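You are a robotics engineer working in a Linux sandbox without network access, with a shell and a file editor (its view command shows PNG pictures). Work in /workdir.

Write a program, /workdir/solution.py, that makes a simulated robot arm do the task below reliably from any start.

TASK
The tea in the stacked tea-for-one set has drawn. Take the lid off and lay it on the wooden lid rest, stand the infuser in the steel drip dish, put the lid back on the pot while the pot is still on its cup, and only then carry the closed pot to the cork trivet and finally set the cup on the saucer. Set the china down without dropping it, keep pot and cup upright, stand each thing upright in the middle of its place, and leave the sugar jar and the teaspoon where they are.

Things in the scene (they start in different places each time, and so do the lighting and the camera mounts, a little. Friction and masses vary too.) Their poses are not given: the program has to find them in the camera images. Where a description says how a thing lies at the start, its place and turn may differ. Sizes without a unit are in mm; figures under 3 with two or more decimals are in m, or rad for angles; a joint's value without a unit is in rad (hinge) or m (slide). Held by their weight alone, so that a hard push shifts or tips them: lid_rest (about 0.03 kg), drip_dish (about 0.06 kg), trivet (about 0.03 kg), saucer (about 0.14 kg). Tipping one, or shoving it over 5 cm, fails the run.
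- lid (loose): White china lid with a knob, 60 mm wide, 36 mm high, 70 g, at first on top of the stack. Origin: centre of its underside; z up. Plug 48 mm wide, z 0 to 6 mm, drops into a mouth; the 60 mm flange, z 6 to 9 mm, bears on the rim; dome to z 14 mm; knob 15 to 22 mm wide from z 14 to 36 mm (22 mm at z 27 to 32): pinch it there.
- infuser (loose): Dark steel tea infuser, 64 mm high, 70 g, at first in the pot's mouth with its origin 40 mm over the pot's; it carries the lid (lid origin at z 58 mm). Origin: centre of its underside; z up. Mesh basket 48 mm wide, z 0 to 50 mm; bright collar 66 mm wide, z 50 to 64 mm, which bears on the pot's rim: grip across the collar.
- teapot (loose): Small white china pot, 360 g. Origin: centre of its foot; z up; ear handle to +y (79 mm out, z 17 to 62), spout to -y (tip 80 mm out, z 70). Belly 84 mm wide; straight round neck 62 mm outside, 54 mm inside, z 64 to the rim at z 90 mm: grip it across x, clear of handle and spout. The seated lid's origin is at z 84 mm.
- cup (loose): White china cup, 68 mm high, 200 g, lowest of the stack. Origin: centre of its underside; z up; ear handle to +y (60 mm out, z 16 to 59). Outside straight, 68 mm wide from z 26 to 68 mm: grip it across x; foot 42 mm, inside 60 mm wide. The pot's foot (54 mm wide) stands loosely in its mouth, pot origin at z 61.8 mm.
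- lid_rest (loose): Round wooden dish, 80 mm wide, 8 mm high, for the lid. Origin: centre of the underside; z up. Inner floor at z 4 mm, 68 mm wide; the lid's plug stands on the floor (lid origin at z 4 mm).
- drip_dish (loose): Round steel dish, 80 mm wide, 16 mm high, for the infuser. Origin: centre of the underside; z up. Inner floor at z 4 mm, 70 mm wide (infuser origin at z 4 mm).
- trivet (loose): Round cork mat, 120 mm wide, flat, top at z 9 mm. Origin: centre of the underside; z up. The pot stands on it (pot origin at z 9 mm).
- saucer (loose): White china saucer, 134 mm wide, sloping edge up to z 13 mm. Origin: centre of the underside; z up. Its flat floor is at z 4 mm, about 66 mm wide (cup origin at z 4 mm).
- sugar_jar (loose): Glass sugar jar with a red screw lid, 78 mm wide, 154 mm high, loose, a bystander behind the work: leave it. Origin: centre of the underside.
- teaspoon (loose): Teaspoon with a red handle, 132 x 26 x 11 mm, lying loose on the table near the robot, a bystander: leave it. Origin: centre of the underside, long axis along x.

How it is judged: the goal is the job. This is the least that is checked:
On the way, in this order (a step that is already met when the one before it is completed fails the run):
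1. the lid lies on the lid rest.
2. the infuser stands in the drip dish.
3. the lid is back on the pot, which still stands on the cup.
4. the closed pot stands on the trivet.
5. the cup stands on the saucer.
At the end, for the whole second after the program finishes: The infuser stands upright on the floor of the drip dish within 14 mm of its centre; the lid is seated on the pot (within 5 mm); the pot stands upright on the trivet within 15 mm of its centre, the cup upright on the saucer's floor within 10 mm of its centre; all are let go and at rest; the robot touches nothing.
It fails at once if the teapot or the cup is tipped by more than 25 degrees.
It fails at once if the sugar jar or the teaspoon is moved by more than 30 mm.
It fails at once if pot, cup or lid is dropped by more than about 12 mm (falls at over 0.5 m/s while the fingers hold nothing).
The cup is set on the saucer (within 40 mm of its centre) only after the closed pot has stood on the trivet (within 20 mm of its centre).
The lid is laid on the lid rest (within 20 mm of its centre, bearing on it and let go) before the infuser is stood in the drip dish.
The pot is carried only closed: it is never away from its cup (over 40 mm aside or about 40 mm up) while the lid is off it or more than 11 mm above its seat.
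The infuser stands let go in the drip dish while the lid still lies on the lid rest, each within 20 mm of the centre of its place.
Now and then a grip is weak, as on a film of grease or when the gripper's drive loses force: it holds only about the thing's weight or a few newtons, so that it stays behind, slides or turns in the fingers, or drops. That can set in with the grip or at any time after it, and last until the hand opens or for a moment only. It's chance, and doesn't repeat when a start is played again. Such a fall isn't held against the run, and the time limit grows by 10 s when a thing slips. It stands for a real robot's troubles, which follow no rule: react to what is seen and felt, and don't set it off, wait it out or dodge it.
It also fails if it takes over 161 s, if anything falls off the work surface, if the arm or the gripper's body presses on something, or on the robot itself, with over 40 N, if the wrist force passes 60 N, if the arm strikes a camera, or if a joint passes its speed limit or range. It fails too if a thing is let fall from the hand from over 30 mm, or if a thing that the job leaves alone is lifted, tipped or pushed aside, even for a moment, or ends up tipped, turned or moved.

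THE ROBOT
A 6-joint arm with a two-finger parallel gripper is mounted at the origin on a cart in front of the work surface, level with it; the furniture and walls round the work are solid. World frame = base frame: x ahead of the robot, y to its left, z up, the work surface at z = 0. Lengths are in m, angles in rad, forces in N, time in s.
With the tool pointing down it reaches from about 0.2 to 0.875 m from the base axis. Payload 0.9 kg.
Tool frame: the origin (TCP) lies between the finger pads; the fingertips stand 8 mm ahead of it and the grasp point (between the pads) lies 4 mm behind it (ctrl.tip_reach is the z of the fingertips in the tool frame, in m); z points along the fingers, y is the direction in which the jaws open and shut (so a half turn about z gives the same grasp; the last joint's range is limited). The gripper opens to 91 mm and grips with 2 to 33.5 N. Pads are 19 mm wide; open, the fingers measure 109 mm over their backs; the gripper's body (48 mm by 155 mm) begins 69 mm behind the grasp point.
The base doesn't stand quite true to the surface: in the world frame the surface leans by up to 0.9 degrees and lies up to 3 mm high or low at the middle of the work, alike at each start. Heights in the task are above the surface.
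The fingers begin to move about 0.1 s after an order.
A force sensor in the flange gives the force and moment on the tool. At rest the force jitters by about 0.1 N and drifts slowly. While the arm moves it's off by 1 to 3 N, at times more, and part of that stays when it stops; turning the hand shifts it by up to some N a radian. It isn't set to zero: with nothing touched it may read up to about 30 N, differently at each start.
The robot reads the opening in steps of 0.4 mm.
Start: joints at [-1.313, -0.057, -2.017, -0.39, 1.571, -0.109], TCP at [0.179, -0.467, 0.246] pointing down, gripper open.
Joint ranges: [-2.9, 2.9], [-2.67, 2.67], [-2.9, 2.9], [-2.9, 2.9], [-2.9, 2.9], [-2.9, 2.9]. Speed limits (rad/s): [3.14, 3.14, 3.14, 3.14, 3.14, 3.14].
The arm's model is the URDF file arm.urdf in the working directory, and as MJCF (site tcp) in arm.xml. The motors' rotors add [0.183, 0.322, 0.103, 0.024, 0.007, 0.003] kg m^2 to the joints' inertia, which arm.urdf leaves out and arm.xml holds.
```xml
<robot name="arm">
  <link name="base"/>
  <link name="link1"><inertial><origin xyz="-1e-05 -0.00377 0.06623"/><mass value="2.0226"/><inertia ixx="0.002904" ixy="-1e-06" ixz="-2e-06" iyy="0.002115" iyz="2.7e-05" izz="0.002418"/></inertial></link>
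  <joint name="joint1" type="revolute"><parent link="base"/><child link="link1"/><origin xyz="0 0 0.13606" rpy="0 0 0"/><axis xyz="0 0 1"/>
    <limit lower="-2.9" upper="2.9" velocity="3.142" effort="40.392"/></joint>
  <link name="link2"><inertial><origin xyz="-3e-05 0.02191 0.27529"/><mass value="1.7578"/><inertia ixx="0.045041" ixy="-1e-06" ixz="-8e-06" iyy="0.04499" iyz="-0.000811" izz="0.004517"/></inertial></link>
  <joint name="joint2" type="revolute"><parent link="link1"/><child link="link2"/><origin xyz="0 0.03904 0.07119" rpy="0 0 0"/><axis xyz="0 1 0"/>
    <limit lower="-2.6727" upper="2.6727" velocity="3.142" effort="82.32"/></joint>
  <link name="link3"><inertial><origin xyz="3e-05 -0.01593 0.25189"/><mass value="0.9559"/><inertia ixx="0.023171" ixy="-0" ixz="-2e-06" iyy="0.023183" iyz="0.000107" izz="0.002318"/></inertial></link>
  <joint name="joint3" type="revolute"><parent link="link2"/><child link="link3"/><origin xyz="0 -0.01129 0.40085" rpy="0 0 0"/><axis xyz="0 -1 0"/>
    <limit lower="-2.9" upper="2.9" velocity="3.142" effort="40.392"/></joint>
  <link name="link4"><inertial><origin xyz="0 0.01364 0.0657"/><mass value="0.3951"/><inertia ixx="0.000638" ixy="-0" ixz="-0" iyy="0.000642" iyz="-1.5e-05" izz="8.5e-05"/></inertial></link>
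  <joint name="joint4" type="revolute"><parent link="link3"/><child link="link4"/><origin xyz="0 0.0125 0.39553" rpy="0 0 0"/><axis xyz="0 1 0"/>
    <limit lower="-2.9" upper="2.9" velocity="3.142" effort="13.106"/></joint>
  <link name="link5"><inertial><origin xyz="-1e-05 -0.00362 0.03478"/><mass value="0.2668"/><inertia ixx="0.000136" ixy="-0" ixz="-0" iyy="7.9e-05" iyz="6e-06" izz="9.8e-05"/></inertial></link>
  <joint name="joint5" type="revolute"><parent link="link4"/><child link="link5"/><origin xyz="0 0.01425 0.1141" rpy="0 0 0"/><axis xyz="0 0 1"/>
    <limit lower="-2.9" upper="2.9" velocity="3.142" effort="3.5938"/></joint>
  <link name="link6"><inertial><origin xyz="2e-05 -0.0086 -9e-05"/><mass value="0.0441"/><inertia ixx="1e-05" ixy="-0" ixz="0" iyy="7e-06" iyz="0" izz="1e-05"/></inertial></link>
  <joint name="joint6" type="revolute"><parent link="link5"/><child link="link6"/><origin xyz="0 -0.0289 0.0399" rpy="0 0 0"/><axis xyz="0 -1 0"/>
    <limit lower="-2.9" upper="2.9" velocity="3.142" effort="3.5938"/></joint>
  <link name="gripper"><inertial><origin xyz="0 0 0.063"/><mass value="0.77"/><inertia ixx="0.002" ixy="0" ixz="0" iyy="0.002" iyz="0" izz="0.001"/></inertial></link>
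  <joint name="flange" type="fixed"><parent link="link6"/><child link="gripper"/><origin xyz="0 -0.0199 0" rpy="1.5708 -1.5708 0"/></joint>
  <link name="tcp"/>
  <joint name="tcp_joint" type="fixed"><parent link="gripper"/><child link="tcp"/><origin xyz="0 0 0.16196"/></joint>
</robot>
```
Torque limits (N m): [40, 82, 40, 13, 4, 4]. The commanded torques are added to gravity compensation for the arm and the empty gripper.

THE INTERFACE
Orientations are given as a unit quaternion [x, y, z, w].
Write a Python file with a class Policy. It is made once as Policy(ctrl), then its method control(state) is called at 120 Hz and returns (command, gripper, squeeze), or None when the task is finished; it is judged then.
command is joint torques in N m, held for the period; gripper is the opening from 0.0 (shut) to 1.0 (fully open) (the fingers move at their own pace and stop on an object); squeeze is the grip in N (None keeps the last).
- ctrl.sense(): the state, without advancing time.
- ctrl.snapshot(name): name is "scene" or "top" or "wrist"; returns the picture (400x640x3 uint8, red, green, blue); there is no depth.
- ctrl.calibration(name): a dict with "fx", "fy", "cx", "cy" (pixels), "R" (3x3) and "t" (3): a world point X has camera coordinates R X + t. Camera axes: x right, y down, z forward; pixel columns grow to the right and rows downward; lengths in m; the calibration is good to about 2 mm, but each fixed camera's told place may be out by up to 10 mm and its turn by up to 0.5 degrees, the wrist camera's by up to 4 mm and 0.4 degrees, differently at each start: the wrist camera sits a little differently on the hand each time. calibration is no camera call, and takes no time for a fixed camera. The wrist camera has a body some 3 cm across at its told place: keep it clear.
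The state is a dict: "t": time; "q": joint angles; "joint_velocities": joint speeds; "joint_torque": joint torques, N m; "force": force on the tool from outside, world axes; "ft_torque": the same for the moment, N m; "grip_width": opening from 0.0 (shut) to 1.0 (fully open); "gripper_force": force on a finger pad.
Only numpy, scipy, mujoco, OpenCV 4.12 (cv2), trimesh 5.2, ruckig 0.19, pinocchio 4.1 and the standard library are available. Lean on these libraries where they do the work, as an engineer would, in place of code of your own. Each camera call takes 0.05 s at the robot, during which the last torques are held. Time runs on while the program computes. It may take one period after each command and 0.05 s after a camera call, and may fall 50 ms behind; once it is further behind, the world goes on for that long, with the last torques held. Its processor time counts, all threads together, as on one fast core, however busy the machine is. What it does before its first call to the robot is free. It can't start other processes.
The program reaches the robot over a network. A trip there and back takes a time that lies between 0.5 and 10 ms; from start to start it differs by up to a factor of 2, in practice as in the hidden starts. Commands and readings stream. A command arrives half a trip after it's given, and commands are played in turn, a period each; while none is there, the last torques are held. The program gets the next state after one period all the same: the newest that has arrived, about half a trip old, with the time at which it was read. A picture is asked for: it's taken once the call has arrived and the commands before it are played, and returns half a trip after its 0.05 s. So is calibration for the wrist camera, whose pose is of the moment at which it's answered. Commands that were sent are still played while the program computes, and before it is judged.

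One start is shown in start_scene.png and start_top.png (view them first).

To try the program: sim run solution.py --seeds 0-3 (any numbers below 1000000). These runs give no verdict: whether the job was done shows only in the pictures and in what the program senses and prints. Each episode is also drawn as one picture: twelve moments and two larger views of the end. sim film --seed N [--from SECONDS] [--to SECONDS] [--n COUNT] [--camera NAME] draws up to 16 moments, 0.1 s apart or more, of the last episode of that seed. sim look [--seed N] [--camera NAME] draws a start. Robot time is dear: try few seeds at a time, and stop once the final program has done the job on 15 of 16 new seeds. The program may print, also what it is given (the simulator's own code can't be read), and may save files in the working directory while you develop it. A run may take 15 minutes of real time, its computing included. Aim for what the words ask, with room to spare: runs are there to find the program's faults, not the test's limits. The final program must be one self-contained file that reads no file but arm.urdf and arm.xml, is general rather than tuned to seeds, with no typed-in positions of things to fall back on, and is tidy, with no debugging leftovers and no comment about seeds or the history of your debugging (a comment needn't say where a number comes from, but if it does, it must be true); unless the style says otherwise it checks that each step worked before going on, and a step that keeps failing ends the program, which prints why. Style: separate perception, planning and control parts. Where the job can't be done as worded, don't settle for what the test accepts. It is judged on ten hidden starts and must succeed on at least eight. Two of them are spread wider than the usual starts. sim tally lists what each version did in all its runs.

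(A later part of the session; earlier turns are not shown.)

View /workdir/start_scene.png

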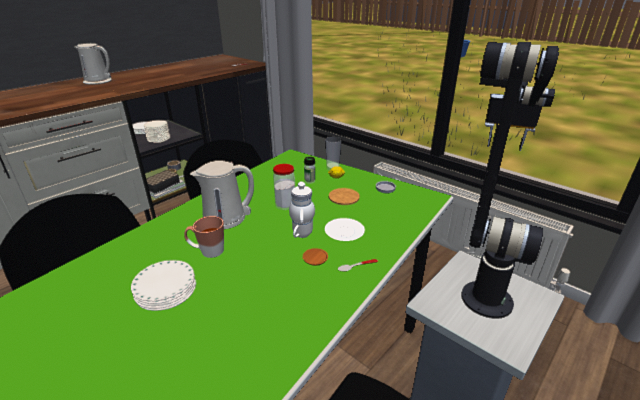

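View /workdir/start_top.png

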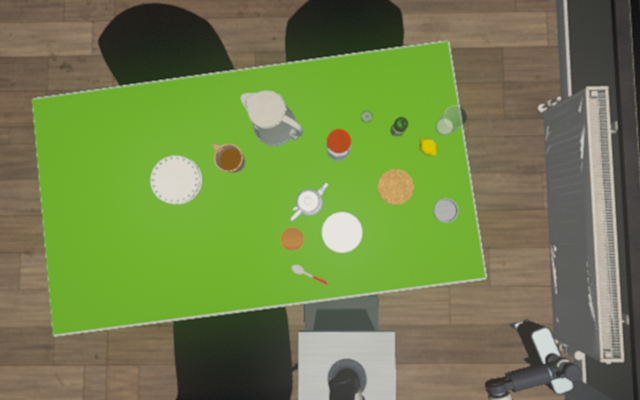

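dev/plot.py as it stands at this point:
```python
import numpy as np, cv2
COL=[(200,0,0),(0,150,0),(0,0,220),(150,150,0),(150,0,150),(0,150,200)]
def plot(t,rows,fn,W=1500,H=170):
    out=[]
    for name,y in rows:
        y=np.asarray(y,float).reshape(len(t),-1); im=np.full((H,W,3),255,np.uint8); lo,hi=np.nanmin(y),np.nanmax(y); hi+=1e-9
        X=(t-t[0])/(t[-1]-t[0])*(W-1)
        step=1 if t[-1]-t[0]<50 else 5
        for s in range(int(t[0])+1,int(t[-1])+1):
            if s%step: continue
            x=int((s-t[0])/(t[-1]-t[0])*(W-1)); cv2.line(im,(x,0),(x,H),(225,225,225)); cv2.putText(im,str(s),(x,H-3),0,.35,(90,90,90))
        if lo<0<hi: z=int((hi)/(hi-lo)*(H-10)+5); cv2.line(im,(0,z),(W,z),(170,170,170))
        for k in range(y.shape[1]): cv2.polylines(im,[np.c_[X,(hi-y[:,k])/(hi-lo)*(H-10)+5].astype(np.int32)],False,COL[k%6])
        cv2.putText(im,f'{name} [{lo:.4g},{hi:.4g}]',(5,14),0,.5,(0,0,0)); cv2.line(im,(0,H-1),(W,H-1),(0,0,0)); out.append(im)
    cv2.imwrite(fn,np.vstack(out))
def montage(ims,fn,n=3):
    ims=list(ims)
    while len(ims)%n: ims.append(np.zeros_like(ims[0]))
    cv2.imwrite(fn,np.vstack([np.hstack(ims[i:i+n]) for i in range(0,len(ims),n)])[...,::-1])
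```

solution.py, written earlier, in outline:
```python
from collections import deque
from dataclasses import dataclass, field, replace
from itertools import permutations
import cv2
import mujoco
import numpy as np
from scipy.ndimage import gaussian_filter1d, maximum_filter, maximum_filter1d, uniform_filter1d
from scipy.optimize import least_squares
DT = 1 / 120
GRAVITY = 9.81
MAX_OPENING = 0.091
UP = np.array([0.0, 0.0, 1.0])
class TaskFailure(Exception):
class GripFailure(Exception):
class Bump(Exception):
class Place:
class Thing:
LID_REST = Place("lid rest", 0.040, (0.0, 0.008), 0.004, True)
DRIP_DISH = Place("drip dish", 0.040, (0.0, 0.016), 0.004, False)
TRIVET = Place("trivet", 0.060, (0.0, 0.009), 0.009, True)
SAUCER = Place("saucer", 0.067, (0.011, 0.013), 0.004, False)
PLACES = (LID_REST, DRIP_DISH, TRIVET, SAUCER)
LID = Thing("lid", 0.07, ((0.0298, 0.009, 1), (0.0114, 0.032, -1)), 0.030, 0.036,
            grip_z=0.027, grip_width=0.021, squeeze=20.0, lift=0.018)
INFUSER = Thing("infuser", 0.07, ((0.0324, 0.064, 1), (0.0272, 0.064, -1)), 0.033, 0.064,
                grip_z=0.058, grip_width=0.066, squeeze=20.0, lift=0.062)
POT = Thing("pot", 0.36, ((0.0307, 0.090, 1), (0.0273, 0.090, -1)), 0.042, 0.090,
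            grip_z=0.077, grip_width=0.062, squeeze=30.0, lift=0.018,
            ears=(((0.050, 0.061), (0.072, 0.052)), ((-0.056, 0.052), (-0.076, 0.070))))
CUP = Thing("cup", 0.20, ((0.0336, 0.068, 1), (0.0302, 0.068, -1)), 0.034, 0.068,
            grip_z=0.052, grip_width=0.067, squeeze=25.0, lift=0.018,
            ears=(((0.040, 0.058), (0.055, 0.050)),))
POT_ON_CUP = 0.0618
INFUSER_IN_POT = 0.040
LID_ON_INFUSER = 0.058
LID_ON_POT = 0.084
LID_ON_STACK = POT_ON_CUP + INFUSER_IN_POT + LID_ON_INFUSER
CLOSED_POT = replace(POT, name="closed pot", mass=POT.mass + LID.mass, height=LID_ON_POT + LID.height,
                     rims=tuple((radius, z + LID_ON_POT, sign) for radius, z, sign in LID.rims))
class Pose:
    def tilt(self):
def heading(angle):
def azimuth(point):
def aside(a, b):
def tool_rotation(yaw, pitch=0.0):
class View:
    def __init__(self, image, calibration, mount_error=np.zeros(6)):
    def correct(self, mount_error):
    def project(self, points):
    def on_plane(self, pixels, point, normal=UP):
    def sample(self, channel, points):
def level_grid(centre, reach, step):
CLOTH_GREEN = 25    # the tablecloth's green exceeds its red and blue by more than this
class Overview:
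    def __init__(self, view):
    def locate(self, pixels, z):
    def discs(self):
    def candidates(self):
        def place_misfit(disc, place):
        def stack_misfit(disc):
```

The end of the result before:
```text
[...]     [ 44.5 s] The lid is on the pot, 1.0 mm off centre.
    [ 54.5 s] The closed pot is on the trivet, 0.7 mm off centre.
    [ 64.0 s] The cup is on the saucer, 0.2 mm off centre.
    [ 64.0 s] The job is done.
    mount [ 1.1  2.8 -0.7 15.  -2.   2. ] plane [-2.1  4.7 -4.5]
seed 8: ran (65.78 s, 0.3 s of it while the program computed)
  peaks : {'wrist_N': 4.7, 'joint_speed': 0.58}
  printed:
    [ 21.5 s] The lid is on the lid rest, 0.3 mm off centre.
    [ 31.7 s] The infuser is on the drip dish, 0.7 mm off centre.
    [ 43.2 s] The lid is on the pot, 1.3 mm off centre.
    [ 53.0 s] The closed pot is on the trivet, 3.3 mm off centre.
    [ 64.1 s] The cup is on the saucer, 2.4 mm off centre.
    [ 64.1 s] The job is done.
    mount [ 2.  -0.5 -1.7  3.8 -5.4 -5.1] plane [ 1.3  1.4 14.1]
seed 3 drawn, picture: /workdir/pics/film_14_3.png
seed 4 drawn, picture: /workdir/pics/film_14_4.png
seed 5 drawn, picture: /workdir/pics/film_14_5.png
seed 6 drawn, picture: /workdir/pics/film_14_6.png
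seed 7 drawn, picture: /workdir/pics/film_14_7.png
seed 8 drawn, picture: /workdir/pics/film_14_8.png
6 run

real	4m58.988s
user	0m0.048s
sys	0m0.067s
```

```bash
cd /workdir; cat > dev/show.py <<'E'
# show.py seed t0 t1 [out prefix]
import pickle,sys,numpy as np,cv2
sys.path.insert(0,'.'); import solution as S
from plot import *
np.set_printoptions(precision=1,suppress=True,linewidth=200)
D=pickle.load(open(f'data/s{sys.argv[1]}.pkl','rb')); t0,t1=map(float,sys.argv[2:4]); o=sys.argv[4] if len(sys.argv)>4 else 'm'
ims=[]
for i,p in enumerate(D['pics']):
    if not t0<=p['t']<=t1: continue
    im=cv2.imdecode(p['im'],1); v=S.View(im,p['cal'],p['mount']); tp,R=p['tool']
    for j,name,rims,pos,ax,sh in D['fits']:
        if j==i:
            print(i,round(p['t'],2),name,pos*1000,np.degrees(ax[:2]),'tool',(pos-tp)@R*1000,np.degrees(ax@R)[:2],sh*100)
            e=np.cross(ax,[1,.01,0]); e/=np.linalg.norm(e); B=np.array([e,np.cross(ax,e),ax])
            for r,z,_ in rims:
                for u in v.project(pos+z*ax+r*S.SPOKES[::2]@B): cv2.circle(im,np.clip(u,-9,999).round().astype(int),1,(255,0,0),-1)
    cv2.putText(im,f"{i} t={p['t']:.1f}",(5,20),0,.7,(255,255,0),2); ims.append(cv2.resize(im,None,fx=.75,fy=.75,interpolation=cv2.INTER_AREA))
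if len(ims)>12: ims=[ims[i] for i in np.linspace(0,len(ims)-1,12).round().astype(int)]
if ims: montage(ims,o+'.png')
L=D['log']; s=(L['t']>t0)&(L['t']<t1)
plot(L['t'][s],[('z',np.c_[L['pose'][s,2],L['tcp'][s,2]]),('err',L['pose'][s,:3]-L['tcp'][s]),('F',L['force'][s]-L['force'][s][:9].mean(0)),('w',L['grip_width'][s]*91),('gf',L['gripper_force'][s])],o+'2.png',W=1440,H=100)
if ims: cv2.imwrite(o+'.png',np.vstack([cv2.imread(o+'.png'),cv2.imread(o+'2.png')]))
E
python dev/show.py 3 62 72 a; python dev/show.py 5 8 30 b; python dev/show.py 6 52 61 c; python dev/show.py 4 38 46 d
```

View /workdir/a.png

View /workdir/b.png

View /workdir/c.png

View /workdir/d.png

```text
26 63.78 cup [ 442.5 -354.9   18.4] [-0.7 -0.4] tool [ 0.3 -0.  51.6] [-0.7  0.4] [83.3 71.7]
27 67.58 cup [538.7 254.3  35.8] [ 0.1 -0.7] tool [ 0.1  0.1 51.6] [-0.6  0.5] [83.3 73.3]
28 71.0 cup [529.9 247.6   7.8] [7.4 5.7] tool [-11.1  -3.3 116.8] [8.8 3.2] [55.  43.3]
28 71.0 cup [528.5 278.6   6.4] [0.2 0.5] tool [ 14.2 -21.1 118.2] [ 0.5 -0.1] [20.   6.7]
28 71.0 cup [527.8 262.5   9.2] [-0.3  2.9] tool [  0.2 -13.1 115.4] [ 2.3 -1.9] [25.   8.3]
6 9.2 lid [524.5 -14.4 156.5] [-0.9  1.4] tool [  3.4   3.  104.8] [ 1.4 -0.9] [100.   88.3]
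7 10.89 lid [526.2 -17.5 156.4] [-0.4 -0.2] tool [  4.8  -0.4 105.8] [16.5  0.2] [ 98.3 100. ]
8 12.52 lid [522.6 -16.5 158.7] [ 0.6 -0. ] tool [-0.2  0.3 92.8] [0.7 0. ] [100.  85.]
9 14.96 lid [522.9 -16.6 178.1] [ 0.6 -0.2] tool [ 0.   0.1 25.5] [0.6 0.2] [83.3 41.7]
10 17.53 lid [468.2 226.2  35.6] [ 0.7 -0.5] tool [ 0.1  0.1 25.6] [0.4 0.8] [83.3 45. ]
11 21.4 lid [468.1 226.5   4.3] [0.4 0.4] tool [ 0.3 -0.1 92.4] [ 0.5 -0.2] [100.  85.]
12 25.69 lid [468.5 226.6   4.5] [0.4 0.5] tool [ 0.4  0.  91.5] [ 0.6 -0.2] [100.  85.]
13 28.12 lid [468.3 226.5  22.6] [ 0.4 -0. ] tool [-0.3  0.1 26.7] [0.4 0.2] [83.3 35. ]
14 28.8 lid [467.9 226.3  35.7] [ 0.4 -0. ] tool [-0.4  0.1 26.7] [0.4 0.2] [83.3 38.3]
20 55.22 lid [ 674.2 -157.6  147. ] [-0.2 -1.8] tool [-1.1 -0.8 93.3] [1.8 0.3] [95.  81.7]
21 56.22 closed pot [ 674.3 -155.    63.6] [-0.1 -1.9] tool [ -4.3  -1.  143.7] [1.9 0.2] [91.7 76.7]
22 58.69 closed pot [ 674.9 -155.8   82.4] [-0.1 -1.4] tool [-1.8 -0.7 76.1] [1.4 0.1] [88.3 58.3]
17 39.34 lid [581.2 219.6   4.6] [ 0.4 -0.5] tool [-0.1 -0.1 91.9] [0.5 0.3] [100.  85.]
18 43.65 lid [581.2 219.5   4.5] [ 0.5 -0.4] tool [ 0.   0.1 92. ] [0.5 0.3] [100.  85.]
```

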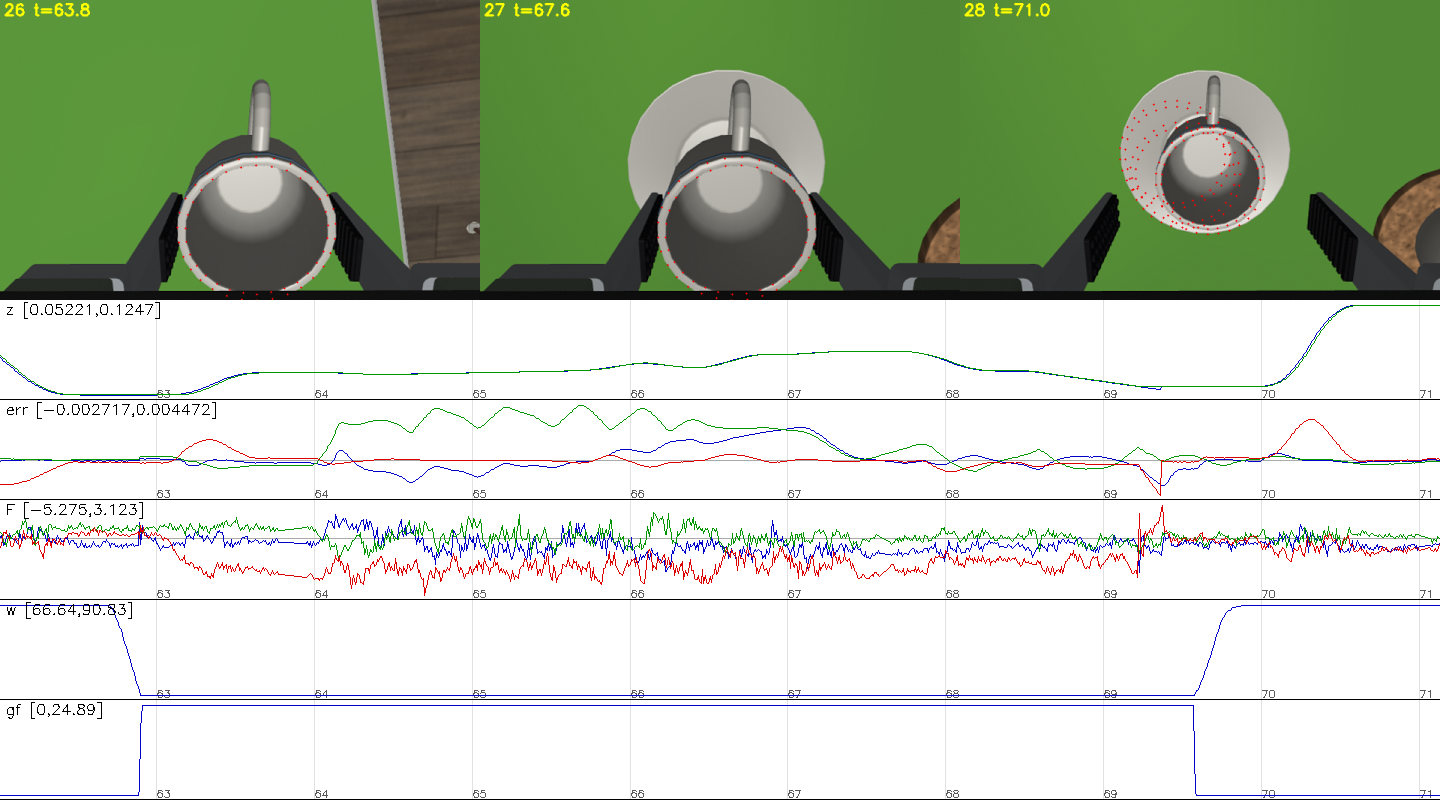

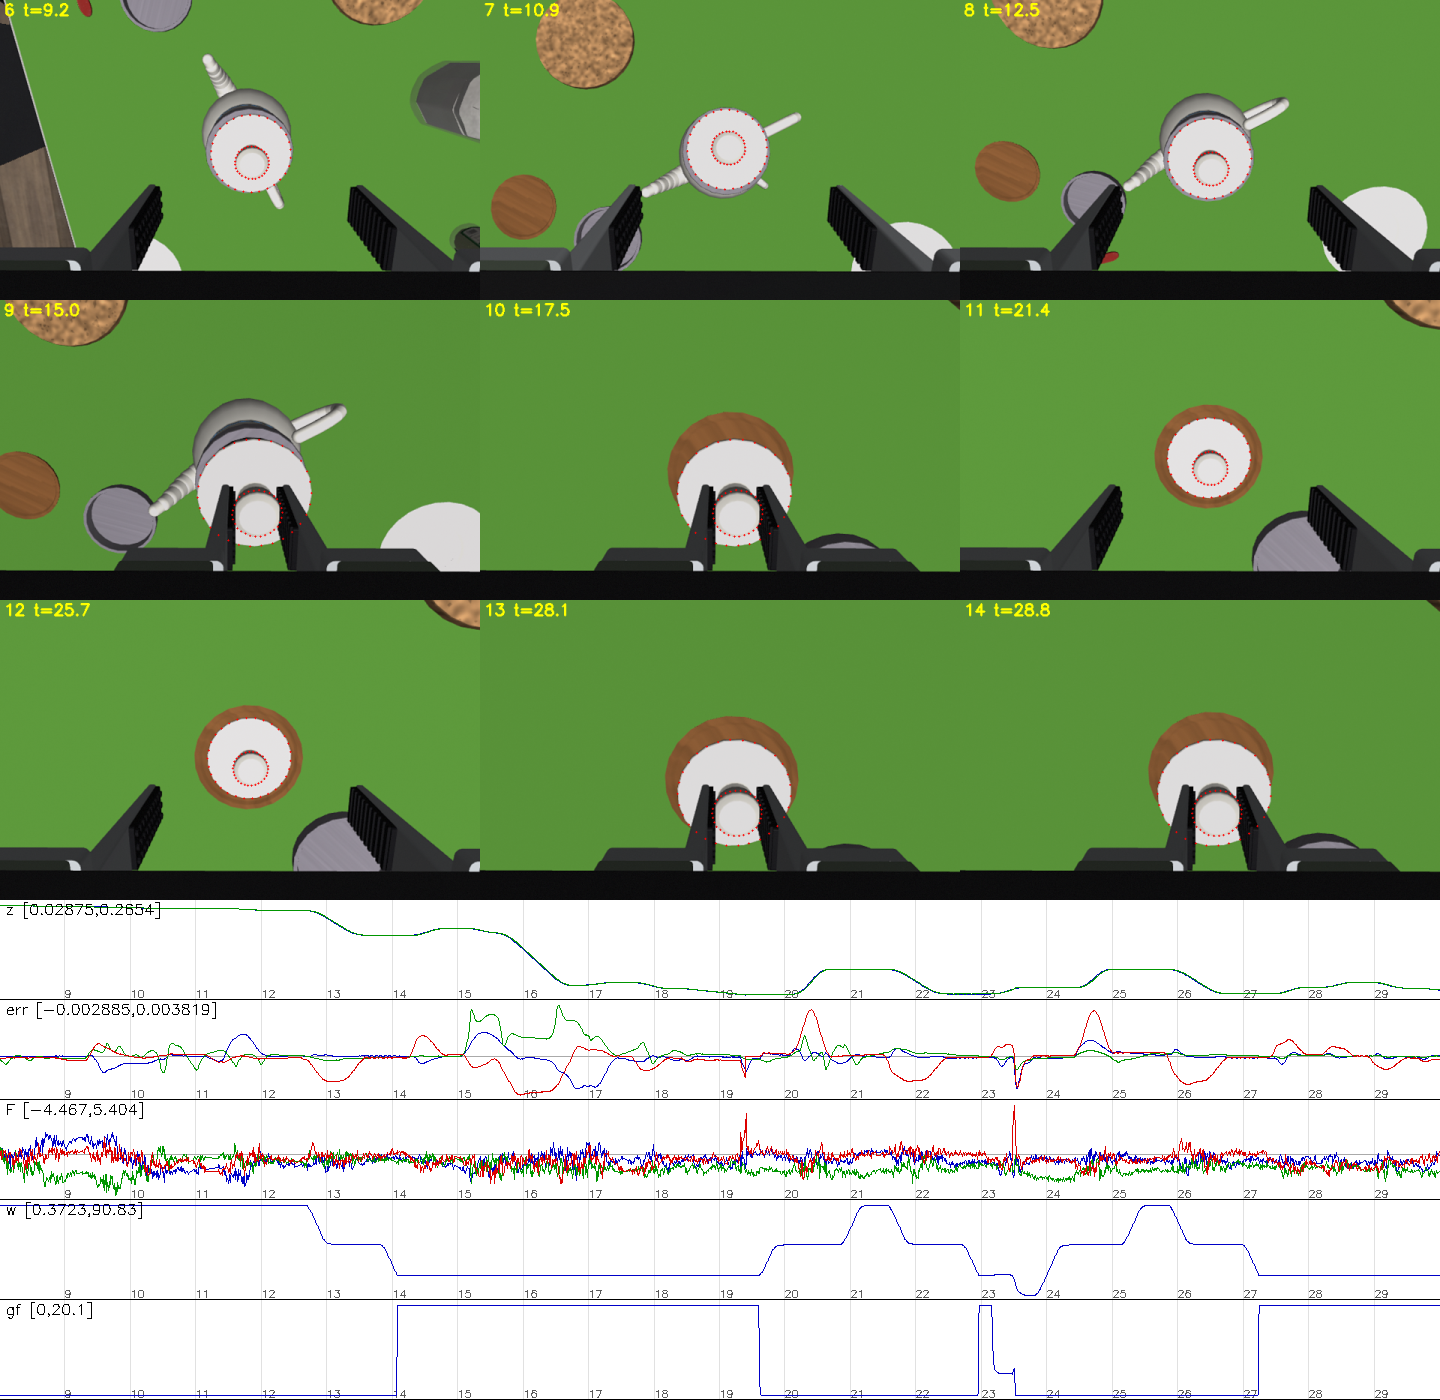

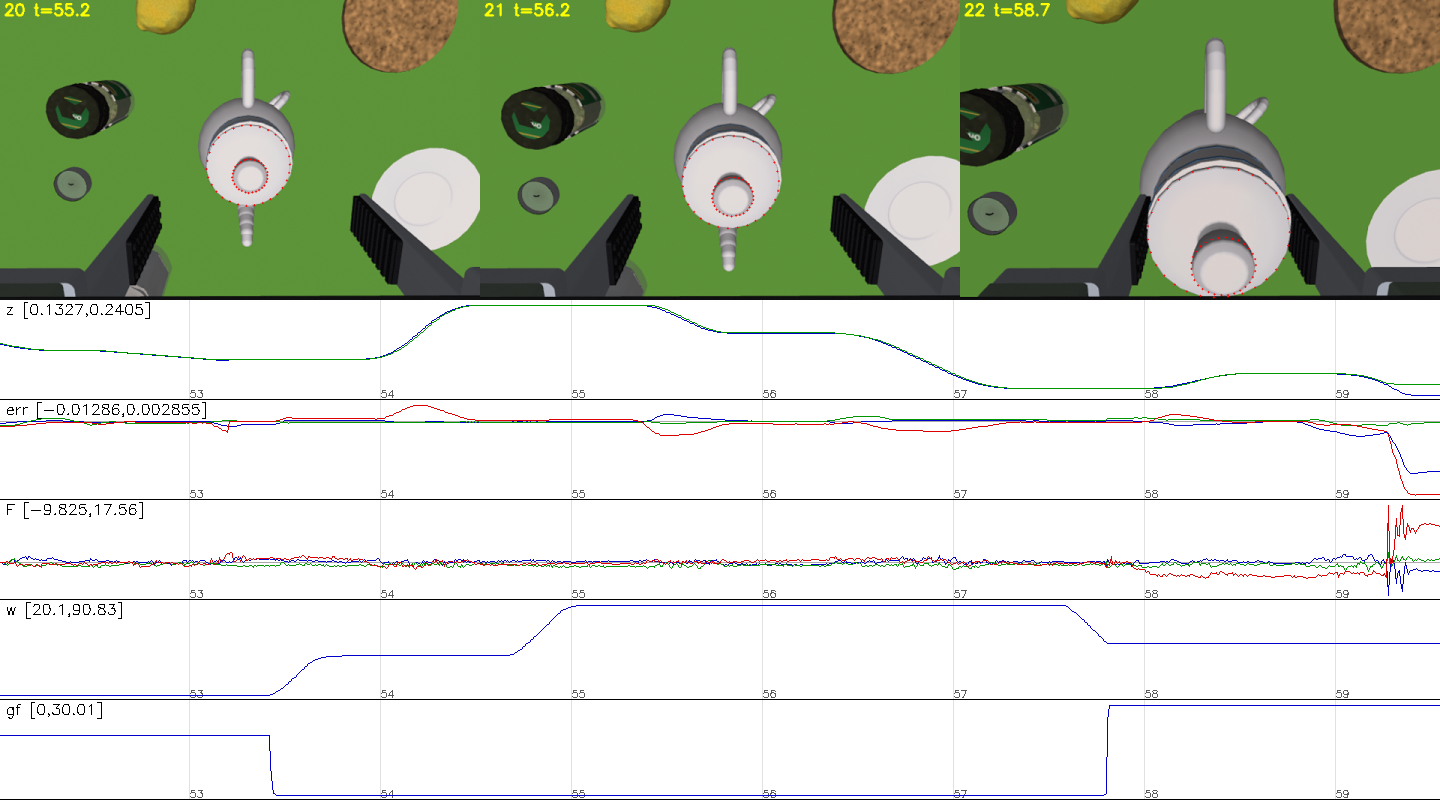

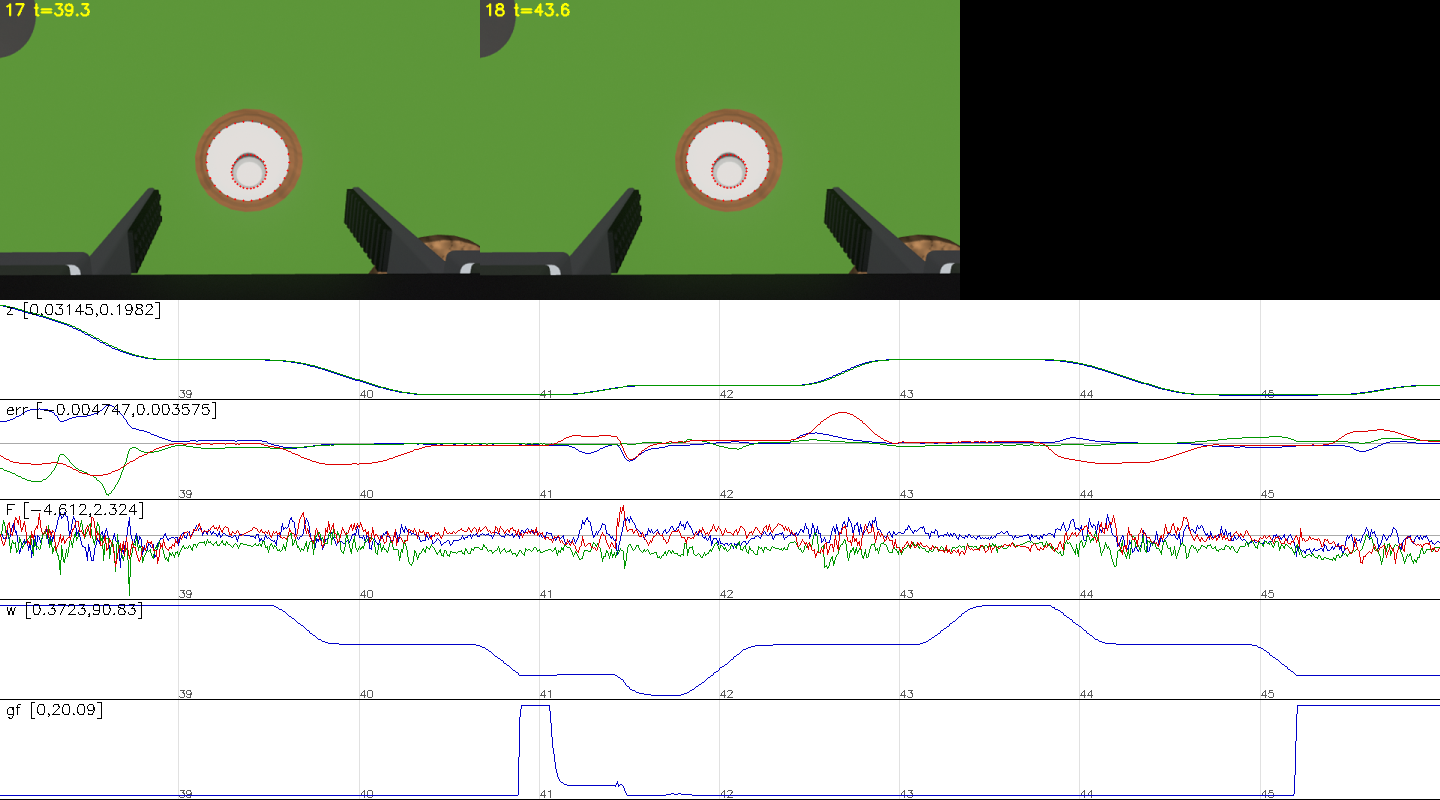

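```bash
cd /workdir; cat > dev/a5.py <<'E'
import pickle,sys,numpy as np,cv2
sys.path.insert(0,'.'); from solution import *
from plot import *
np.set_printoptions(precision=2,suppress=True,linewidth=200)
on={'lid rest':'lid','drip dish':'infuser','trivet':'closed pot','saucer':'cup'}
for s in range(2,9):
    D=pickle.load(open(f'data/s{s}.pkl','rb')); mount=D['pics'][-1]['mount']; print(s,end=' ')
    for pl in PLACES:
        pos=D['world']['places'][pl.name].copy(); p=min(D['pics'][1:5],key=lambda p:aside(p['tool'][0],pos)); v=View(cv2.imdecode(p['im'],1),p['cal'],mount)
        z=[f[3][2]-pl.floor for f in D['fits'] if f[1]==on[pl.name] and aside(f[3],pos)<.005 and f[3][2]<pos[2]+.02]
        if not z: continue
        dz=z[0]-pos[2]; pos[2]=z[0]; px=place_edges(v,pl,pos,.005)
        x=robust_fit(lambda x:place_misfit(v,pl,px,np.r_[x[:2],pos[2]],x[2]),np.r_[pos[:2],0],.001); print(f'{pl.name}: dz {dz*1e3:.1f} growth {x[2]*1e3:.2f} d',(x[:2]-pos[:2])*1e3,end=' | ')
    print()
    L=D['log']; h=L['held']>0; mv=h&(np.linalg.norm(np.gradient(L['pose'][:,:2],axis=0),axis=1)*120>.02)
    from scipy.signal import lfilter
    f=lambda x,n:lfilter(np.ones(n)/n,1,x,axis=0)
    print('    dF',abs(f(L['force'],6)-f(L['force'],40))[mv].max(0),'dM',abs(f(L['ft_torque'],6)-f(L['ft_torque'],40))[mv].max(0),'gf min',(L['gripper_force']/L['squeeze'])[mv].min().round(2),'dw',np.ptp((L['grip_width']*.091-L['held'])[mv]).round(4))
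L=pickle.load(open('data/s3.pkl','rb'))['log']; s=(L['t']>49)&(L['t']<71); e=(L['qd']-L['q'])[s]
plot(L['t'][s],[('z',L['tcp'][s,2]),('e0',e[:,0]),('e123',e[:,1:4]),('e4',e[:,4]),('v4',L['joint_velocities'][s,4]),('e5',e[:,5]),('F',L['force'][s]-L['force'][s][0]),('M',L['ft_torque'][s])],'m.png',H=130)
E
python dev/a5.py
```

View /workdir/m.png

```text
2 lid rest: dz 0.2 growth -0.81 d [ 0.06 -0.73] | drip dish: dz -1.6 growth -0.66 d [-0.19  0.23] | trivet: dz -0.8 growth -0.50 d [0.14 0.38] | saucer: dz -1.3 growth -0.15 d [-0.07  0.26] | 
    dF [1.96 2.03 1.88] dM [0.18 0.19 0.02] gf min 0.99 dw 0.0
3 lid rest: dz -2.0 growth -0.76 d [ 0.18 -0.03] | drip dish: dz 1.0 growth -0.69 d [0.36 0.41] | trivet: dz -0.2 growth -0.54 d [-0.01 -0.07] | 
    dF [1.67 1.78 1.89] dM [0.17 0.07 0.01] gf min 0.99 dw 0.0
4 lid rest: dz -0.1 growth -0.65 d [-0.4   0.34] | drip dish: dz -1.4 growth -0.46 d [-0.02 -0.02] | trivet: dz 0.3 growth -0.46 d [0.07 0.02] | saucer: dz -1.9 growth -0.16 d [-0.12  0.1 ] | 
    dF [2.01 2.39 1.74] dM [0.17 0.12 0.01] gf min 0.27 dw 0.0007
5 lid rest: dz -5.4 growth -0.76 d [-0.59 -0.07] | 
    dF [1.33 1.2  1.85] dM [0.1  0.04 0.04] gf min 1.0 dw 0.0
6 lid rest: dz -5.0 growth -0.70 d [-0.35 -0.2 ] | drip dish: dz -1.3 growth -0.62 d [-0.23 -0.4 ] | 
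    dF [ 4.95  1.76 11.85] dM [0.45 0.6  0.06] gf min 0.24 dw 0.003
7 lid rest: dz -1.7 growth -0.78 d [0.24 0.16] | drip dish: dz 1.6 growth -0.57 d [ 0.29 -0.91] | trivet: dz 0.6 growth -0.59 d [-0.04 -0.27] | saucer: dz 2.6 growth -0.20 d [0.36 0.17] | 
    dF [1.54 2.36 1.86] dM [0.18 0.05 0.02] gf min 1.0 dw 0.0
8 lid rest: dz -1.9 growth -0.71 d [0.24 0.21] | drip dish: dz 0.7 growth -0.67 d [-0.18 -0.79] | trivet: dz 3.2 growth -0.48 d [ 0.3  -0.57] | saucer: dz -5.0 growth -0.17 d [-0.77  0.29] | 
    dF [1.99 1.85 2.23] dM [0.19 0.11 0.02] gf min 0.56 dw 0.0004
```

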